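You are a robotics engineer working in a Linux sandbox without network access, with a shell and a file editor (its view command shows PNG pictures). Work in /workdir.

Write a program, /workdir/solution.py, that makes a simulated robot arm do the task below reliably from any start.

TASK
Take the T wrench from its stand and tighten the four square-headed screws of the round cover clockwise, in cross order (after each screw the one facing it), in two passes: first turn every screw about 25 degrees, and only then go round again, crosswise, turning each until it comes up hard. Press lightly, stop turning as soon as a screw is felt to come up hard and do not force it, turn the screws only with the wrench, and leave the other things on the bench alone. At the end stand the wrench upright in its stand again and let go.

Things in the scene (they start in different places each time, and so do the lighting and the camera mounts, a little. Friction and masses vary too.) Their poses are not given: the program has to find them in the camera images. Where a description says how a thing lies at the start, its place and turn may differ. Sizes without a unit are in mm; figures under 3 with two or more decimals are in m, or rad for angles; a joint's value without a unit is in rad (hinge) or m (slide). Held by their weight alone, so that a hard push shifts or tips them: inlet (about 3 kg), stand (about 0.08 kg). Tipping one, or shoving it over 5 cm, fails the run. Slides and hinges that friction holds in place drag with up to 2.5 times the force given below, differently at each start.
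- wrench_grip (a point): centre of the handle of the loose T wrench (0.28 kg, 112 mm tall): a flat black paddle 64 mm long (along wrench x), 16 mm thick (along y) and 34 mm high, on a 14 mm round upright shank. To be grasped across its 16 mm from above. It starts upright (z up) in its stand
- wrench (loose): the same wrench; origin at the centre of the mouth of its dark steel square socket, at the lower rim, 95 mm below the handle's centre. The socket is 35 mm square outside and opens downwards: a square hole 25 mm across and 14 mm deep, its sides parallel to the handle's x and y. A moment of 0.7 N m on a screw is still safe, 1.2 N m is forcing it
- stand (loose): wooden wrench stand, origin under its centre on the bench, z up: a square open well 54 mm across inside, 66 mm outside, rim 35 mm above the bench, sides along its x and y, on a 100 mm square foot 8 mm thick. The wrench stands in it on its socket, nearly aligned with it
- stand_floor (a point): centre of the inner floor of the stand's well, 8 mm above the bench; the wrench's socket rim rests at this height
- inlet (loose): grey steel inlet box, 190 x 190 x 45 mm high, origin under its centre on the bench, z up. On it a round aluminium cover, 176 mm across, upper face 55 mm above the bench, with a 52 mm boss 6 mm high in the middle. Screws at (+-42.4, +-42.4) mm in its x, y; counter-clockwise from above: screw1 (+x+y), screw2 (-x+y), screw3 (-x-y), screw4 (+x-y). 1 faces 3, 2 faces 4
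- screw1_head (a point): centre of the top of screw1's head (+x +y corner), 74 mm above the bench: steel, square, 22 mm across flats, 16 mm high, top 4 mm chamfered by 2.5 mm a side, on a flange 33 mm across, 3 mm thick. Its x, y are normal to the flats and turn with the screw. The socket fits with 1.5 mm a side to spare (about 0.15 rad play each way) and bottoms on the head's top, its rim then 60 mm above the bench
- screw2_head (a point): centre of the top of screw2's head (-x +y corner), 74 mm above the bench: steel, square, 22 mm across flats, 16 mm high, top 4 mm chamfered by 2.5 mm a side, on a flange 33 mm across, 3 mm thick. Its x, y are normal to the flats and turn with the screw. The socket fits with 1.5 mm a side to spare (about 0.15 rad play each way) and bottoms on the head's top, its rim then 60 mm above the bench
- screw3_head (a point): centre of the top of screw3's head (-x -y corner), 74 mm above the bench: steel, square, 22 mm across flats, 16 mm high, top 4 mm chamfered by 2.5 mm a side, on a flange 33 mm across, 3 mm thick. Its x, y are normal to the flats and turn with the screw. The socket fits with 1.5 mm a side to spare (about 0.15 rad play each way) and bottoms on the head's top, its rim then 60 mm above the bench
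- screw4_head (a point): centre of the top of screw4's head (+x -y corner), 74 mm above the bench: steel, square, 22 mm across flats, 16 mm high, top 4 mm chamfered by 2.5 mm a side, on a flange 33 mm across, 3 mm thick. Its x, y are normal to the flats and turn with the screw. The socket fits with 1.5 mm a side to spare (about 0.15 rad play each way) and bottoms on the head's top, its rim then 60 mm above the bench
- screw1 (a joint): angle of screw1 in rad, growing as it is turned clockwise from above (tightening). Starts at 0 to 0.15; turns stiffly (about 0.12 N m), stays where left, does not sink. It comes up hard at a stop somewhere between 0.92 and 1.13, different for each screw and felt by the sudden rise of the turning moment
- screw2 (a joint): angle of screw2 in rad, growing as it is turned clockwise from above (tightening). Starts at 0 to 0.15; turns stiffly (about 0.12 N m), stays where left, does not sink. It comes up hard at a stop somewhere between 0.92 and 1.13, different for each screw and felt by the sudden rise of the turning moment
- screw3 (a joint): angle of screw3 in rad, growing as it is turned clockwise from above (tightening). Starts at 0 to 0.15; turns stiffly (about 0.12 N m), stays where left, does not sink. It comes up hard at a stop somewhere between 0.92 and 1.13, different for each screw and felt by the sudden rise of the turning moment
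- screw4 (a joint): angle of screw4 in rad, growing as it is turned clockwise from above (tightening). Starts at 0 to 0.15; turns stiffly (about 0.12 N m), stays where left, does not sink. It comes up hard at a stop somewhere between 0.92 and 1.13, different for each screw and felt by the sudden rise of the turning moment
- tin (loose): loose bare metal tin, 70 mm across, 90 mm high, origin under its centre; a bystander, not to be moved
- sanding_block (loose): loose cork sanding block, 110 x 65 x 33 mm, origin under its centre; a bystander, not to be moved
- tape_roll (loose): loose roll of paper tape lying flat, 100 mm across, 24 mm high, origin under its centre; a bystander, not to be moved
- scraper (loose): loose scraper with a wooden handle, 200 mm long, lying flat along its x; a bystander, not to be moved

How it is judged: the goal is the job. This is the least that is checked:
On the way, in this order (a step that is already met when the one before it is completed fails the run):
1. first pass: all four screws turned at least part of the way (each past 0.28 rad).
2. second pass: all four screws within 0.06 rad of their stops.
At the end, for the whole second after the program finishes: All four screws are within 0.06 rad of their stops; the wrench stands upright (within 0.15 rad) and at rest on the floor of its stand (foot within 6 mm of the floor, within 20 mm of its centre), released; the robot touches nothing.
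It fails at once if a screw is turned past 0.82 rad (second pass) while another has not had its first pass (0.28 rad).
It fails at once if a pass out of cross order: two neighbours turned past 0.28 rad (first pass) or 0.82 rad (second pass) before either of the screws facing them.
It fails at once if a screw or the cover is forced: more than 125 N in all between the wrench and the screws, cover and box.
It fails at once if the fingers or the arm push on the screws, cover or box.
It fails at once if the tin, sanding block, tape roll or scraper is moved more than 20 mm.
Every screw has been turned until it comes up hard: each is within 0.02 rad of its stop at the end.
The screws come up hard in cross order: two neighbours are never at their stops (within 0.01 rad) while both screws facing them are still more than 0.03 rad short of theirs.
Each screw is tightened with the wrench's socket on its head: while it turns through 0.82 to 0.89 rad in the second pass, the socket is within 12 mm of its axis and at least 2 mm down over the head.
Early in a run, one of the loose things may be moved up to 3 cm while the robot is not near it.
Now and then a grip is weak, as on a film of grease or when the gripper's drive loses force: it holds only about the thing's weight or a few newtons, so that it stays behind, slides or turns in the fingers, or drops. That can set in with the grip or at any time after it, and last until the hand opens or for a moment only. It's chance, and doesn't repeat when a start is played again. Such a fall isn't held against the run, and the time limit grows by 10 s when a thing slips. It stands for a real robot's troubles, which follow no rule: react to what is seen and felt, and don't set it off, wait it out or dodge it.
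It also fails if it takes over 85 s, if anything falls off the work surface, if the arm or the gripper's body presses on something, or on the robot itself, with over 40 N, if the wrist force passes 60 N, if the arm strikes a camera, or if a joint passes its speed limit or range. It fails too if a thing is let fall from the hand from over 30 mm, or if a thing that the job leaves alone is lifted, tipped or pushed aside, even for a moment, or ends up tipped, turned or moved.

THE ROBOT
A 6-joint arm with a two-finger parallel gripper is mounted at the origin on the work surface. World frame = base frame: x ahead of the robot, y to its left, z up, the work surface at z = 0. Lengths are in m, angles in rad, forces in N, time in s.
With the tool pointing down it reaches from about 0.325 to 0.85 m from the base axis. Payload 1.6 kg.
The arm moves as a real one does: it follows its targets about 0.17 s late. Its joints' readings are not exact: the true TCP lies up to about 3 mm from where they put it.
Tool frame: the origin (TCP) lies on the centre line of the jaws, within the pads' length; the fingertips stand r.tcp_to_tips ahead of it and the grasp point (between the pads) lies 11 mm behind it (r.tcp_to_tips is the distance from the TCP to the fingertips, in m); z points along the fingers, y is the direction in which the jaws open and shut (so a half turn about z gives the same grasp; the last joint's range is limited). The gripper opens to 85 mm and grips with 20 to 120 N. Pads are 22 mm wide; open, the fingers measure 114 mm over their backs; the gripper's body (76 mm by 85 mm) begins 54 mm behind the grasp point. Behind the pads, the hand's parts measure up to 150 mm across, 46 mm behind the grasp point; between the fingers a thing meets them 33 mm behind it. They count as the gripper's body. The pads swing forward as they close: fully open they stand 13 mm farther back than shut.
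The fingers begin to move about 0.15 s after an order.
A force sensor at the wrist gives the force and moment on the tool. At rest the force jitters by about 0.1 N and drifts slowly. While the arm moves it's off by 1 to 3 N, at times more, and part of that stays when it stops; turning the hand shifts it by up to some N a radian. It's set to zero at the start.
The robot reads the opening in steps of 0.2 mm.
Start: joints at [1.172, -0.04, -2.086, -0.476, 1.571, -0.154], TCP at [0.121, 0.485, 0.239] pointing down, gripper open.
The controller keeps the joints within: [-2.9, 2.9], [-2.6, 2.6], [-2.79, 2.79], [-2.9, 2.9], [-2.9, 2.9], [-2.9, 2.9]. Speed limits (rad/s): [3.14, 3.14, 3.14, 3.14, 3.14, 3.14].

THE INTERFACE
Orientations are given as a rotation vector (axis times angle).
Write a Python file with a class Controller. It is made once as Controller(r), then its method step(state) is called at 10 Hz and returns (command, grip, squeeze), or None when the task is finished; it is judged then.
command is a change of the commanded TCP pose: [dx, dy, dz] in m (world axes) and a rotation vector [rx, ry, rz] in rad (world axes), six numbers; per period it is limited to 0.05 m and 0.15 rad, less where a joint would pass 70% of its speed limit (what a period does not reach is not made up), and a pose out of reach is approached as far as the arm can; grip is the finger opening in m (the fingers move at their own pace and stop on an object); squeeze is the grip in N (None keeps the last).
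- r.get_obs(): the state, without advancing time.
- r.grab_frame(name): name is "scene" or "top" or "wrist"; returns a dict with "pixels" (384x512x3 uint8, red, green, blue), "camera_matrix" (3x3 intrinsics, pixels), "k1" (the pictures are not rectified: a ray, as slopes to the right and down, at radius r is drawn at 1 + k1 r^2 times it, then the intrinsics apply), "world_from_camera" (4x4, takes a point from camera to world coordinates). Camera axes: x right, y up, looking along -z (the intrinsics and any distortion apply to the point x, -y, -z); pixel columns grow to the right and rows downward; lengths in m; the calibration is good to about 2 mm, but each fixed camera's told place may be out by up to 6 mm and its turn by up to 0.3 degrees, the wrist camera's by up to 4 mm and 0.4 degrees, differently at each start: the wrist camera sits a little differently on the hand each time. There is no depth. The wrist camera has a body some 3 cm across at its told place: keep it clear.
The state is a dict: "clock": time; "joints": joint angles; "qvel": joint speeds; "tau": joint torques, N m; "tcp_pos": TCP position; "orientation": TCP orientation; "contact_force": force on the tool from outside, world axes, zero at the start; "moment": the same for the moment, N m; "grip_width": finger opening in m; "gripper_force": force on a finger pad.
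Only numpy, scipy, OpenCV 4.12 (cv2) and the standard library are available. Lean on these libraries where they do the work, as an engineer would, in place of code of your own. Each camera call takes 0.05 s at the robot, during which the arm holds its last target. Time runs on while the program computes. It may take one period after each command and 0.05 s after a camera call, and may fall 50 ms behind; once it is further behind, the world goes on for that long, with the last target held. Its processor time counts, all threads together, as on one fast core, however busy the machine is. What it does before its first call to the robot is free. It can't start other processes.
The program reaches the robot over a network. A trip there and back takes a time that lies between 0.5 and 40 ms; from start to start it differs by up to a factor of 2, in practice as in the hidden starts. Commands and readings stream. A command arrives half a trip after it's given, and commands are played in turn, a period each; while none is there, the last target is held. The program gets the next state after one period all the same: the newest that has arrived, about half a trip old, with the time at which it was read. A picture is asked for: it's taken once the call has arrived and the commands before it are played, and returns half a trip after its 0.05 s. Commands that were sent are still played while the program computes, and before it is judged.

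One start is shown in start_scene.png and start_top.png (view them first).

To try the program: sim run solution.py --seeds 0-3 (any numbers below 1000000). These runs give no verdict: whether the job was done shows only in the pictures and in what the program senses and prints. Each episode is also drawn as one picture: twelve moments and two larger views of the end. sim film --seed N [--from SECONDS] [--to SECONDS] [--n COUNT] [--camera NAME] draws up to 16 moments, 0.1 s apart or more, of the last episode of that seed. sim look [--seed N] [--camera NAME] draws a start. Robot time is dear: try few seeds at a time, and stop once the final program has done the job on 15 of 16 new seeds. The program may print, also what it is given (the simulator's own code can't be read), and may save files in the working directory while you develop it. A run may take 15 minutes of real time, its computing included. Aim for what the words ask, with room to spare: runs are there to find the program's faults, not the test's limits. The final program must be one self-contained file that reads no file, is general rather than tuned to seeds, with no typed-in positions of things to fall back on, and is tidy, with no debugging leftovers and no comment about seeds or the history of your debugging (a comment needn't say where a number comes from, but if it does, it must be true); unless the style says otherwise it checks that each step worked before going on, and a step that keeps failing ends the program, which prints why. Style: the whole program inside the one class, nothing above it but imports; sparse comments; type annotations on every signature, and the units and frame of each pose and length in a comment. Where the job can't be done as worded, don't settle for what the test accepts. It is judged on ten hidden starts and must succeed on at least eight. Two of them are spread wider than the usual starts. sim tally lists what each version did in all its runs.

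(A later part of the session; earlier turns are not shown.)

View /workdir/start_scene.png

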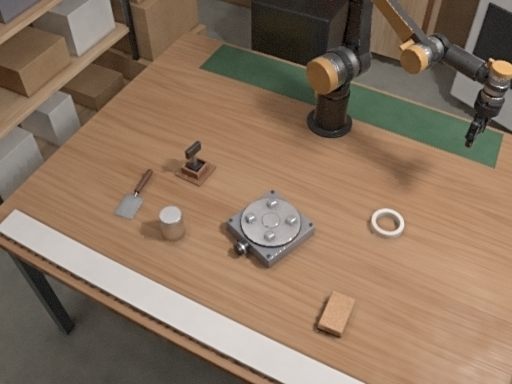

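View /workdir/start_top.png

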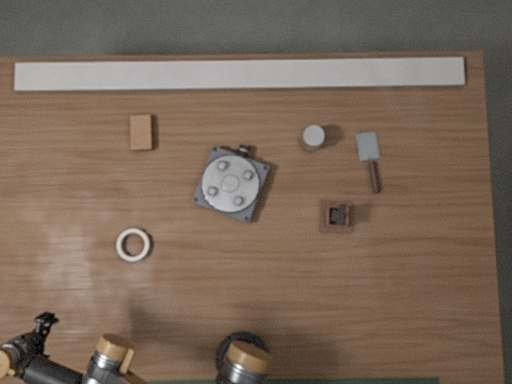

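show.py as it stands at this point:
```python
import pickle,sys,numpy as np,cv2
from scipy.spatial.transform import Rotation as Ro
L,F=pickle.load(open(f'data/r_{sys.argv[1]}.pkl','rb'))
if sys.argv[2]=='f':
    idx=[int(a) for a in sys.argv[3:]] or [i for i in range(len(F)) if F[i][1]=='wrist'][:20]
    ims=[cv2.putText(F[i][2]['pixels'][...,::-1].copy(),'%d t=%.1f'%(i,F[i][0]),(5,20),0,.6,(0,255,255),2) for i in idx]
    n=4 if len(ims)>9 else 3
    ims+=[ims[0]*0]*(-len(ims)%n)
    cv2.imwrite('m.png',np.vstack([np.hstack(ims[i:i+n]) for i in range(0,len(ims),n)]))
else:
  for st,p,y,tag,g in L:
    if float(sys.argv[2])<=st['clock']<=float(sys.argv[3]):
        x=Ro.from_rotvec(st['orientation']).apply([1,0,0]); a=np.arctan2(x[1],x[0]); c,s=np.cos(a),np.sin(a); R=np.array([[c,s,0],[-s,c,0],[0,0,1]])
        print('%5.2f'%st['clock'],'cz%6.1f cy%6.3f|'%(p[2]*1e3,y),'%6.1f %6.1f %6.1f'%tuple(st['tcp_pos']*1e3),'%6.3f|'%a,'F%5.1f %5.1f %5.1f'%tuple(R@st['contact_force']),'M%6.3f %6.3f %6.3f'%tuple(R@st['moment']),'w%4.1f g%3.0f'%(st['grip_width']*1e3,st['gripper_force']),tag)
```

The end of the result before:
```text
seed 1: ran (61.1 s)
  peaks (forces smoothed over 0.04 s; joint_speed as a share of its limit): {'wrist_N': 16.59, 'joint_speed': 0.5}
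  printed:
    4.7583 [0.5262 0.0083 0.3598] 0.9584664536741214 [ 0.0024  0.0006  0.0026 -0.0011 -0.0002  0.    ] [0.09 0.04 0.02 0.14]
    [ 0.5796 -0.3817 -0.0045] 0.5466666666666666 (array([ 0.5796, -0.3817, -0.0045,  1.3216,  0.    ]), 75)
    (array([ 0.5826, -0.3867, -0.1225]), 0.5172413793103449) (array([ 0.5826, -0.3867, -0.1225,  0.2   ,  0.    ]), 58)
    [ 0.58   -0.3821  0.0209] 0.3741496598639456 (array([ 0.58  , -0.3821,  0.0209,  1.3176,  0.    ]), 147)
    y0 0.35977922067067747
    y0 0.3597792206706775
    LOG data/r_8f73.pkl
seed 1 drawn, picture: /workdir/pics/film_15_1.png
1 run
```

```bash
cd /workdir; python3 show.py 8f73 f; python3 show.py 8f73 7 22
```

View /workdir/m.png

```text
 7.07 cz 150.0 cy-0.005|  577.9 -381.7  172.2 -0.155| F -2.0  -0.5   0.1 M-0.010  0.010 -0.022 w84.9 g  0 move
 7.17 cz 150.0 cy-0.005|  578.6 -382.2  162.3 -0.085| F -2.4   0.9  -0.8 M 0.003  0.012  0.004 w84.9 g  0 move/wait
 7.27 cz 150.0 cy-0.005|  579.1 -382.5  155.6 -0.038| F -1.9  -0.5  -0.5 M 0.010  0.006 -0.010 w84.9 g  0 move/wait
 7.37 cz 150.0 cy-0.005|  579.5 -382.5  152.8 -0.017| F -2.2  -0.1   0.4 M-0.013 -0.006 -0.013 w84.9 g  0 move/wait
 7.47 cz 147.3 cy-0.003|  579.7 -382.1  151.7 -0.009| F -2.1   0.1   0.2 M 0.003  0.009 -0.005 w84.9 g  0 move
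 7.62 cz 136.2 cy 0.002|  579.9 -381.7  150.8 -0.005| F -2.3   0.4   0.0 M-0.002  0.009 -0.003 w84.9 g  0 move
 7.72 cz 121.9 cy 0.008|  580.1 -381.6  147.8 -0.003| F -1.8   0.2   1.2 M-0.009  0.006 -0.009 w79.4 g  0 move
 7.82 cz 107.5 cy 0.014|  580.2 -381.3  139.7  0.001| F -2.6   0.3   1.5 M-0.006  0.005 -0.005 w65.8 g  0 move
 7.92 cz  96.4 cy 0.019|  580.2 -381.0  127.6  0.006| F -2.7  -0.3   0.6 M-0.010  0.007 -0.013 w51.1 g  0 move
 8.02 cz  92.0 cy 0.021|  580.2 -380.7  114.0  0.012| F -2.1   0.8   0.5 M 0.011  0.013 -0.007 w44.9 g  0 move
 8.12 cz  92.0 cy 0.021|  580.1 -380.6  102.2  0.016| F -2.0   0.5  -0.2 M 0.003  0.015 -0.010 w44.9 g  0 move/wait
 8.22 cz  92.0 cy 0.021|  580.0 -380.7   94.9  0.019| F -1.8   0.8  -1.3 M 0.010  0.011  0.007 w44.9 g  0 move/wait
 8.32 cz  92.0 cy 0.021|  580.1 -380.9   92.2  0.020| F -2.2  -0.1  -0.2 M-0.011  0.003 -0.005 w44.9 g  0 move/wait
 8.42 cz  92.0 cy 0.021|  580.2 -381.0   91.4  0.021| F -2.0   0.2   0.2 M-0.005 -0.004 -0.006 w44.9 g  0 grip
 8.52 cz  92.0 cy 0.021|  580.3 -381.0   91.2  0.021| F -2.3   0.2   0.3 M 0.006  0.008 -0.006 w44.9 g  0 grip
 8.62 cz  92.0 cy 0.021|  580.2 -381.0   91.1  0.021| F -2.2   0.2   0.0 M-0.009  0.015 -0.016 w39.0 g  0 grip
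 8.72 cz  92.0 cy 0.021|  580.3 -381.1   91.1  0.020| F -1.7  -0.1   0.4 M-0.090 -0.058  0.000 w24.3 g  0 grip
 8.82 cz  92.0 cy 0.021|  580.2 -381.4   91.1  0.018| F -1.8  -0.3  -0.4 M-0.029 -0.005 -0.007 w15.4 g 60 grip
 8.92 cz  92.0 cy 0.021|  580.2 -381.3   91.1  0.019| F -1.9   0.2   1.5 M-0.030 -0.048  0.003 w15.4 g 60 grip
 9.02 cz  92.0 cy 0.021|  580.2 -381.3   91.1  0.019| F -1.7   0.1   1.5 M-0.032 -0.040  0.004 w15.4 g 60 grip
 9.12 cz  92.0 cy 0.021|  580.2 -381.3   91.1  0.019| F -1.7   0.0   1.6 M-0.039 -0.035  0.001 w15.4 g 60 grip
 9.22 cz  92.0 cy 0.021|  580.2 -381.3   91.1  0.019| F -1.7   0.1   1.6 M-0.038 -0.038 -0.007 w15.4 g 60 grip
 9.32 cz  92.0 cy 0.021|  580.2 -381.3   91.1  0.019| F -1.9   0.2   1.5 M-0.043 -0.044 -0.005 w15.4 g 60 grip
 9.42 cz  97.7 cy 0.021|  580.2 -381.3   91.1  0.019| F -1.7   0.1   1.6 M-0.030 -0.050  0.011 w15.4 g 60 lift
 9.57 cz 112.4 cy 0.021|  580.2 -381.3   91.1  0.019| F -0.7  -0.7   5.8 M-0.217 -0.223 -0.009 w15.4 g 61 lift
 9.67 cz 132.5 cy 0.021|  578.4 -380.0   91.5  0.019| F -1.8   0.2  -4.3 M 0.027  0.021  0.000 w15.4 g 60 lift
 9.77 cz 154.5 cy 0.021|  577.8 -379.3  100.2  0.020| F -2.2   0.3  -3.5 M 0.004  0.019 -0.008 w15.4 g 60 lift
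 9.87 cz 174.6 cy 0.021|  578.8 -379.9  117.8  0.020| F -1.3   0.1  -2.9 M-0.016 -0.011  0.006 w15.4 g 60 lift
 9.97 cz 189.3 cy 0.021|  579.2 -380.2  137.7  0.020| F -2.3   0.3  -3.8 M-0.014 -0.002 -0.008 w15.4 g 60 lift
10.07 cz 195.0 cy 0.021|  579.4 -380.4  157.8  0.020| F -1.2   0.2  -2.6 M-0.011 -0.016 -0.006 w15.4 g 60 lift
10.17 cz 195.0 cy 0.021|  579.6 -380.6  174.7  0.020| F -1.9   0.6  -1.1 M-0.014 -0.006  0.006 w15.4 g 60 lift
10.27 cz 195.0 cy 0.021|  579.7 -380.5  185.2  0.020| F -1.4  -0.2  -1.6 M-0.005 -0.000 -0.007 w15.4 g 60 lift
10.37 cz 195.0 cy 0.021|  579.9 -380.4  190.0  0.021| F -1.7   0.1  -2.4 M-0.012 -0.007 -0.010 w15.4 g 60 lift
10.47 cz 195.0 cy 0.023|  580.0 -380.3  191.6  0.021| F -1.6   0.4  -2.7 M 0.004 -0.008  0.002 w15.4 g 60 go
10.62 cz 195.0 cy 0.030|  580.0 -380.5  193.0  0.021| F -1.3   0.4  -3.5 M 0.003 -0.005  0.001 w15.4 g 60 go
10.72 cz 195.0 cy 0.041|  579.4 -379.1  194.5  0.022| F -1.9  -1.0  -2.4 M-0.090 -0.065  0.003 w15.4 g 60 go
10.82 cz 195.0 cy 0.056|  578.7 -369.9  194.3  0.027| F -2.5   0.1  -3.0 M-0.102 -0.005  0.005 w15.4 g 60 go
10.92 cz 195.0 cy 0.073|  577.9 -354.0  194.1  0.036| F -1.4  -0.1  -2.5 M-0.097  0.006  0.003 w15.4 g 60 go
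11.02 cz 195.0 cy 0.092|  576.9 -332.0  194.3  0.048| F -2.2  -0.6  -2.6 M-0.080  0.004 -0.003 w15.4 g 60 go
11.12 cz 195.0 cy 0.113|  575.5 -304.6  194.4  0.064| F -1.5  -0.6  -2.3 M-0.067 -0.009 -0.004 w15.4 g 60 go
11.22 cz 195.0 cy 0.134|  573.8 -272.8  194.5  0.082| F -1.8   0.5  -2.4 M-0.043 -0.007 -0.007 w15.4 g 60 go
11.32 cz 195.0 cy 0.156|  571.8 -237.7  194.6  0.101| F -1.6   2.4  -2.3 M-0.034 -0.006 -0.008 w15.4 g 60 go
11.42 cz 195.0 cy 0.178|  569.6 -200.3  194.7  0.123| F -0.8   0.3  -4.2 M-0.018 -0.001 -0.013 w15.4 g 60 go
11.52 cz 195.0 cy 0.199|  567.3 -161.8  194.7  0.144| F -1.6  -0.7  -3.2 M 0.001 -0.004 -0.007 w15.4 g 60 go
11.62 cz 195.0 cy 0.218|  564.9 -122.8  194.7  0.167| F -3.2   0.0  -3.2 M-0.005  0.005 -0.013 w15.4 g 60 go
11.72 cz 195.0 cy 0.235|  562.7  -83.6  194.7  0.190| F -0.8   0.3  -2.5 M 0.249 -0.160 -0.008 w15.4 g 60 go
11.82 cz 195.0 cy 0.249|  560.1  -48.2  194.6  0.210| F -1.0   1.2  -2.5 M 0.031 -0.008 -0.000 w15.4 g 60 go
11.92 cz 195.0 cy 0.260|  557.7  -15.9  194.6  0.228| F -1.3   1.3  -2.3 M 0.047 -0.023  0.001 w15.4 g 60 go
12.02 cz 195.0 cy 0.267|  555.5   12.1  194.6  0.244| F  0.0  -0.2  -3.1 M 0.067 -0.004 -0.002 w15.4 g 60 go
12.12 cz 195.0 cy 0.270|  553.7   34.8  194.6  0.257| F -0.8   1.6  -3.4 M 0.076 -0.038 -0.005 w15.4 g 60 go
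12.22 cz 190.2 cy 0.270|  552.3   51.0  194.6  0.265| F -0.9   1.6  -2.3 M 0.104 -0.017  0.004 w15.4 g 60 go
12.32 cz 179.5 cy 0.270|  551.6   59.8  194.7  0.269| F -1.5   0.8  -3.1 M 0.073  0.004 -0.008 w15.4 g 60 go
12.42 cz 168.8 cy 0.270|  551.7   62.9  192.2  0.270| F -1.7   0.4  -1.2 M 0.019 -0.006 -0.004 w15.4 g 60 go
12.52 cz 164.0 cy 0.270|  551.4   63.6  184.1  0.270| F -1.9   0.8  -1.4 M 0.008 -0.013  0.004 w15.4 g 60 go
12.62 cz 164.0 cy 0.270|  551.0   63.7  174.1  0.269| F -1.1   0.5  -2.8 M 0.008  0.004 -0.000 w15.4 g 60 go
12.72 cz 164.0 cy 0.270|  550.8   63.6  167.0  0.269| F -2.1   0.1  -2.9 M-0.004  0.005 -0.005 w15.4 g 60 go
12.82 cz 164.0 cy 0.270|  551.0   63.5  164.2  0.269| F -1.3   0.4  -3.1 M 0.004 -0.005 -0.001 w15.4 g 60 go
12.92 cz 163.0 cy 0.270|  551.1   63.5  163.4  0.269| F -1.4   0.4  -2.7 M-0.001  0.004 -0.001 w15.4 g 60 down
13.07 cz 162.0 cy 0.270|  551.2   63.7  163.0  0.269| F -1.4   0.6  -2.6 M 0.002 -0.004 -0.009 w15.4 g 60 down
13.18 cz 161.0 cy 0.270|  551.1   63.8  162.3  0.269| F -1.6   0.4  -2.7 M 0.004 -0.009 -0.008 w15.4 g 60 down
13.28 cz 160.0 cy 0.270|  551.1   63.9  161.4  0.270| F -1.3   0.6  -2.7 M 0.000 -0.004 -0.003 w15.4 g 60 down
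13.38 cz 159.0 cy 0.270|  551.0   63.9  160.4  0.270| F -1.2   0.6  -2.6 M-0.001 -0.012  0.009 w15.4 g 60 down
13.47 cz 158.0 cy 0.270|  551.0   63.9  159.4  0.270| F -1.5   0.5  -2.5 M-0.003 -0.010  0.010 w15.4 g 60 down
13.57 cz 157.0 cy 0.270|  551.0   63.9  158.4  0.270| F -1.5   0.4  -2.7 M 0.004 -0.003 -0.000 w15.4 g 60 down
13.68 cz 156.0 cy 0.270|  551.0   63.9  157.4  0.270| F -1.4   0.3  -2.7 M 0.001 -0.007  0.003 w15.4 g 60 down
13.78 cz 155.0 cy 0.270|  551.0   63.9  156.4  0.270| F -1.1   0.5  -3.2 M-0.003 -0.005  0.004 w15.4 g 60 down
13.88 cz 154.0 cy 0.270|  551.0   63.9  155.4  0.270| F -1.2   0.4  -2.9 M-0.010  0.004  0.002 w15.4 g 60 down
13.97 cz 153.0 cy 0.270|  551.0   63.9  154.4  0.270| F -1.2   0.4  -2.7 M 0.014 -0.014 -0.001 w15.4 g 60 down
14.07 cz 152.0 cy 0.270|  551.1   63.9  153.5  0.270| F -0.9   0.7  -2.2 M 0.002 -0.132  0.005 w15.4 g 60 down
14.18 cz 151.0 cy 0.270|  551.3   63.9  152.8  0.270| F -0.2   0.5  -1.5 M-0.001 -0.298  0.008 w15.4 g 60 down
14.28 cz 150.0 cy 0.270|  551.4   64.2  151.8  0.270| F  0.7   0.4  -2.3 M-0.032 -0.627  0.005 w15.4 g 60 down
14.38 cz 149.0 cy 0.270|  551.3   64.3  150.8  0.270| F  0.9   0.6  -2.2 M 0.020 -0.721  0.000 w15.4 g 60 down
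14.47 cz 148.0 cy 0.270|  551.3   64.4  149.8  0.270| F  1.4   0.8  -2.6 M 0.016 -0.831  0.006 w15.4 g 60 down
14.57 cz 147.0 cy 0.270|  551.3   64.4  148.7  0.270| F  2.1   0.8  -2.3 M 0.012 -0.934  0.015 w15.4 g 60 down
14.68 cz 146.0 cy 0.270|  551.3   64.4  147.7  0.270| F  2.7   0.6  -2.3 M 0.010 -1.035  0.002 w15.4 g 60 down
14.78 cz 145.0 cy 0.270|  551.2   64.4  146.7  0.270| F  2.9   0.4  -2.3 M 0.019 -1.117  0.011 w15.4 g 60 down
14.88 cz 144.0 cy 0.270|  551.2   64.4  145.7  0.270| F  3.2   0.6  -2.0 M 0.024 -1.198  0.020 w15.4 g 60 down
14.97 cz 143.0 cy 0.270|  551.2   64.4  144.6  0.270| F  3.3   0.4  -1.8 M 0.021 -1.270  0.001 w15.4 g 60 down
15.07 cz 142.0 cy 0.270|  551.2   64.3  143.6  0.270| F  3.8   0.5  -1.9 M 0.043 -1.351  0.007 w15.4 g 60 down
15.18 cz 141.0 cy 0.270|  551.2   64.3  142.6  0.270| F  3.6   0.3  -1.9 M 0.024 -1.367 -0.006 w15.4 g 60 down
15.28 cz 141.0 cy 0.270|  551.7   64.3  142.5  0.270| F -1.5   2.5   7.8 M 0.460 -0.018 -0.004 w15.4 g 61 down
15.38 cz 141.0 cy 0.270|  552.1   64.2  142.4  0.270| F -3.7   1.4  12.8 M 0.351  0.626 -0.011 w15.4 g 62 down
15.47 cz 141.0 cy 0.270|  552.4   64.1  142.4  0.270| F -4.0   1.6  13.9 M 0.375  0.697 -0.006 w15.4 g 62 down
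15.57 cz 143.0 cy 0.270|  552.5   64.1  142.4  0.270| F -4.1   1.7  14.2 M 0.364  0.719 -0.009 w15.4 g 62 up
15.68 cz 145.0 cy 0.270|  552.5   64.1  142.4  0.270| F -4.2   1.6  14.3 M 0.380  0.718 -0.008 w15.4 g 62 up
15.78 cz 145.0 cy 0.270|  552.3   64.1  142.4  0.270| F -1.1   0.9  11.7 M 0.119 -0.026 -0.010 w15.4 g 62 up
15.88 cz 145.0 cy 0.270|  551.4   63.9  142.5  0.270| F  1.7  -0.2   5.8 M-0.151 -0.870  0.007 w15.4 g 61 up
15.97 cz 145.0 cy 0.270|  551.2   63.9  142.6  0.270| F  5.0  -0.6   1.6 M-0.275 -1.738  0.003 w15.4 g 60 up
16.07 cz 145.0 cy 0.212|  551.0   63.9  142.5  0.271| F  4.4  -0.4   1.9 M-0.199 -1.636  0.011 w15.4 g 60 turn
16.23 cz 145.0 cy 0.154|  551.0   63.9  142.6  0.266| F  4.8   0.2   1.6 M-0.087 -1.771  0.045 w15.4 g 60 turn
16.32 cz 145.0 cy 0.096|  551.0   64.0  142.5  0.234| F  5.3   1.7   2.0 M 0.299 -1.672  0.078 w15.4 g 60 turn
16.43 cz 145.0 cy 0.038|  551.0   64.0  142.6  0.185| F  5.4   1.0   1.7 M 0.287 -1.739  0.080 w15.4 g 60 turn
16.52 cz 145.0 cy-0.020|  551.0   63.7  142.6  0.130| F  4.7  -0.1   1.1 M-0.170 -1.698  0.102 w15.4 g 60 turn
16.62 cz 145.0 cy-0.078|  551.0   63.4  142.6  0.073| F  4.9  -0.0   1.8 M-0.120 -1.732  0.241 w15.4 g 60 turn
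16.73 cz 145.0 cy-0.136|  551.0   63.3  142.6  0.016| F  4.7   0.7   1.5 M-0.003 -1.739  0.245 w15.4 g 60 turn
16.82 cz 145.0 cy-0.194|  551.0   63.1  142.6 -0.043| F  4.5   0.9   1.2 M 0.109 -1.725  0.240 w15.4 g 60 turn
16.93 cz 145.0 cy-0.252|  551.1   63.0  142.6 -0.101| F  4.7   1.0   1.9 M 0.223 -1.676  0.243 w15.4 g 60 turn
17.02 cz 145.0 cy-0.310|  551.1   62.8  142.6 -0.159| F  4.2   1.2   2.2 M 0.312 -1.619  0.237 w15.4 g 60 turn
17.12 cz 145.0 cy-0.310|  551.1   62.6  142.6 -0.217| F  3.3   1.9   2.1 M 0.401 -1.515  0.248 w15.4 g 60 turn
17.23 cz 145.0 cy-0.310|  551.1   62.5  142.5 -0.269| F  3.1   1.7   1.6 M 0.374 -1.438  0.243 w15.4 g 60 turn
17.32 cz 145.0 cy-0.310|  551.1   62.4  142.6 -0.295| F  3.1   1.2   1.7 M 0.380 -1.400  0.241 w15.4 g 60 turn
17.43 cz 145.0 cy-0.235|  551.1   62.4  142.6 -0.305| F  3.1   1.3   2.0 M 0.385 -1.379  0.218 w15.4 g 60 back
17.52 cz 145.0 cy-0.160|  551.1   62.4  142.5 -0.302| F  3.4   1.4   2.4 M 0.380 -1.399  0.123 w15.4 g 60 back
17.62 cz 145.0 cy-0.160|  551.1   62.4  142.5 -0.262| F  1.8   1.1   2.9 M 0.273 -1.141  0.001 w15.4 g 60 back
17.73 cz 145.0 cy-0.160|  550.9   62.2  142.5 -0.208| F -0.0   1.4   4.6 M 0.083 -0.523  0.001 w15.4 g 61 back
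17.82 cz 145.0 cy-0.160|  550.8   62.3  142.5 -0.180| F -0.5   0.7   4.8 M 0.072 -0.377 -0.010 w15.4 g 61 back
17.93 cz 148.6 cy-0.160|  550.6   62.3  142.5 -0.168| F  0.2   0.4   2.9 M 0.087 -0.601  0.004 w15.4 g 61 out
18.02 cz 156.5 cy-0.160|  550.3   62.3  142.6 -0.164| F  2.7   0.8  -3.0 M 0.174 -1.277  0.037 w15.4 g 60 out
18.12 cz 164.4 cy-0.160|  549.9   62.2  144.5 -0.163| F  2.7   0.3  -4.1 M 0.151 -1.244  0.036 w15.4 g 60 out
18.23 cz 168.0 cy-0.160|  550.0   62.5  150.2 -0.162| F  0.1  -0.3  -3.1 M-0.007 -0.666  0.010 w15.4 g 60 out
18.32 cz 168.0 cy-0.133|  550.0   63.3  157.2 -0.161| F -2.3   0.2  -2.5 M-0.000  0.007 -0.012 w15.4 g 60 go
18.43 cz 168.0 cy-0.061|  550.2   63.9  162.9 -0.156| F -2.1   0.2  -2.3 M 0.017 -0.028 -0.006 w15.4 g 60 go
18.52 cz 168.0 cy 0.037|  549.4   61.9  166.6 -0.133| F -1.9   1.1  -1.5 M 0.077 -0.073 -0.005 w15.4 g 60 go
18.62 cz 168.0 cy 0.143|  544.6   51.0  167.4 -0.083| F -1.9   0.6  -3.0 M 0.090 -0.041 -0.010 w15.4 g 60 go
18.73 cz 168.0 cy 0.241|  536.8   33.6  167.3 -0.005| F -1.4  -0.3  -2.3 M 0.059 -0.015 -0.003 w15.4 g 60 go
18.82 cz 168.0 cy 0.312|  527.7   12.7  167.5  0.089| F -1.4   0.2  -2.3 M-0.006 -0.014 -0.010 w15.4 g 60 go
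18.93 cz 168.0 cy 0.340|  518.3   -8.9  167.5  0.182| F -1.8   0.5  -2.6 M 0.001  0.011  0.002 w15.4 g 60 go
19.02 cz 166.0 cy 0.340|  510.3  -27.8  167.5  0.259| F -2.2   0.1  -2.8 M-0.058  0.049 -0.001 w15.4 g 60 go
19.12 cz 164.0 cy 0.340|  505.3  -38.4  167.4  0.307| F -2.6  -0.9  -3.3 M-0.080  0.059 -0.002 w15.4 g 60 go
19.23 cz 164.0 cy 0.340|  503.1  -42.9  166.3  0.329| F -1.1  -0.2  -2.9 M-0.045  0.008  0.012 w15.4 g 60 go
19.32 cz 164.0 cy 0.340|  502.3  -44.4  165.4  0.337| F -1.4   0.1  -2.9 M-0.000  0.008 -0.005 w15.4 g 60 go
19.43 cz 164.0 cy 0.340|  502.0  -44.9  164.6  0.339| F -1.1   0.2  -2.9 M 0.001  0.012 -0.007 w15.4 g 60 go
19.52 cz 163.0 cy 0.340|  501.8  -45.1  163.8  0.340| F -1.5  -0.1  -3.1 M 0.003 -0.005 -0.001 w15.4 g 60 down
19.68 cz 162.0 cy 0.340|  501.6  -45.2  163.2  0.340| F -1.8   0.5  -2.5 M-0.000  0.004  0.002 w15.4 g 60 down
19.77 cz 161.0 cy 0.340|  501.6  -45.3  162.4  0.340| F -1.4  -0.0  -3.1 M 0.007  0.005 -0.003 w15.4 g 60 down
19.88 cz 160.0 cy 0.340|  501.5  -45.3  161.4  0.340| F -1.2   0.1  -3.0 M-0.004  0.009 -0.002 w15.4 g 60 down
19.98 cz 159.0 cy 0.340|  501.5  -45.3  160.4  0.340| F -1.6   0.2  -2.8 M-0.006 -0.006  0.006 w15.4 g 60 down
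20.07 cz 158.0 cy 0.340|  501.5  -45.3  159.4  0.340| F -1.8   0.3  -2.9 M 0.004 -0.000 -0.006 w15.4 g 60 down
20.18 cz 157.0 cy 0.340|  501.5  -45.3  158.4  0.340| F -1.5   0.7  -2.6 M 0.001 -0.009  0.001 w15.4 g 60 down
20.27 cz 156.0 cy 0.340|  501.5  -45.3  157.4  0.340| F -1.3   0.6  -2.8 M-0.002 -0.001 -0.002 w15.4 g 60 down
20.38 cz 155.0 cy 0.340|  501.5  -45.3  156.4  0.340| F -1.4   0.4  -2.9 M 0.004  0.004  0.002 w15.4 g 60 down
20.48 cz 154.0 cy 0.340|  501.5  -45.3  155.4  0.340| F -1.2   0.3  -3.1 M-0.005 -0.011  0.002 w15.4 g 60 down
20.57 cz 153.0 cy 0.340|  501.5  -45.3  154.4  0.340| F -1.4   0.1  -2.8 M 0.002 -0.002 -0.012 w15.4 g 60 down
20.68 cz 152.0 cy 0.340|  501.5  -45.4  153.4  0.340| F -1.4  -0.0  -2.4 M 0.002 -0.002 -0.005 w15.4 g 60 down
20.77 cz 151.0 cy 0.340|  501.6  -45.2  152.4  0.340| F -1.4   0.2  -2.4 M-0.027 -0.051  0.001 w15.4 g 60 down
20.88 cz 150.0 cy 0.340|  501.6  -45.2  151.5  0.340| F -1.4  -0.3  -3.1 M-0.080 -0.090 -0.015 w15.4 g 60 down
20.98 cz 149.0 cy 0.340|  501.6  -45.2  150.5  0.340| F -0.7  -0.1  -2.7 M-0.110 -0.127 -0.002 w15.4 g 60 down
21.07 cz 148.0 cy 0.340|  501.6  -45.2  149.5  0.340| F -1.0  -0.4  -2.5 M-0.126 -0.158 -0.022 w15.4 g 60 down
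21.18 cz 147.0 cy 0.340|  501.6  -45.2  148.5  0.340| F -0.3  -0.3  -3.0 M-0.138 -0.182 -0.007 w15.4 g 60 down
21.27 cz 146.0 cy 0.340|  501.6  -45.2  147.5  0.340| F -0.4   0.1  -2.7 M-0.150 -0.203 -0.005 w15.4 g 60 down
21.38 cz 145.0 cy 0.340|  501.6  -45.2  146.5  0.340| F -0.7  -0.4  -2.6 M-0.146 -0.238 -0.014 w15.4 g 60 down
21.48 cz 144.0 cy 0.340|  501.6  -45.2  145.5  0.340| F -0.4   0.0  -2.3 M-0.175 -0.260 -0.010 w15.4 g 60 down
21.57 cz 143.0 cy 0.340|  501.6  -45.2  144.5  0.340| F -0.4  -0.2  -2.3 M-0.186 -0.283 -0.013 w15.4 g 60 down
21.68 cz 142.0 cy 0.340|  501.6  -45.2  143.5  0.340| F -0.3  -0.3  -2.4 M-0.190 -0.302  0.002 w15.4 g 60 down
21.77 cz 141.0 cy 0.340|  501.6  -45.2  142.5  0.340| F  0.2  -0.5  -2.5 M-0.203 -0.327 -0.006 w15.4 g 60 down
21.88 cz 141.0 cy 0.340|  502.2  -45.3  142.3  0.340| F -2.5   1.1   5.8 M 0.202  0.332 -0.002 w15.4 g 61 down
21.98 cz 141.0 cy 0.340|  502.7  -45.2  142.2  0.341| F -3.6   1.2   9.1 M 0.274  0.488 -0.009 w15.4 g 61 down
```

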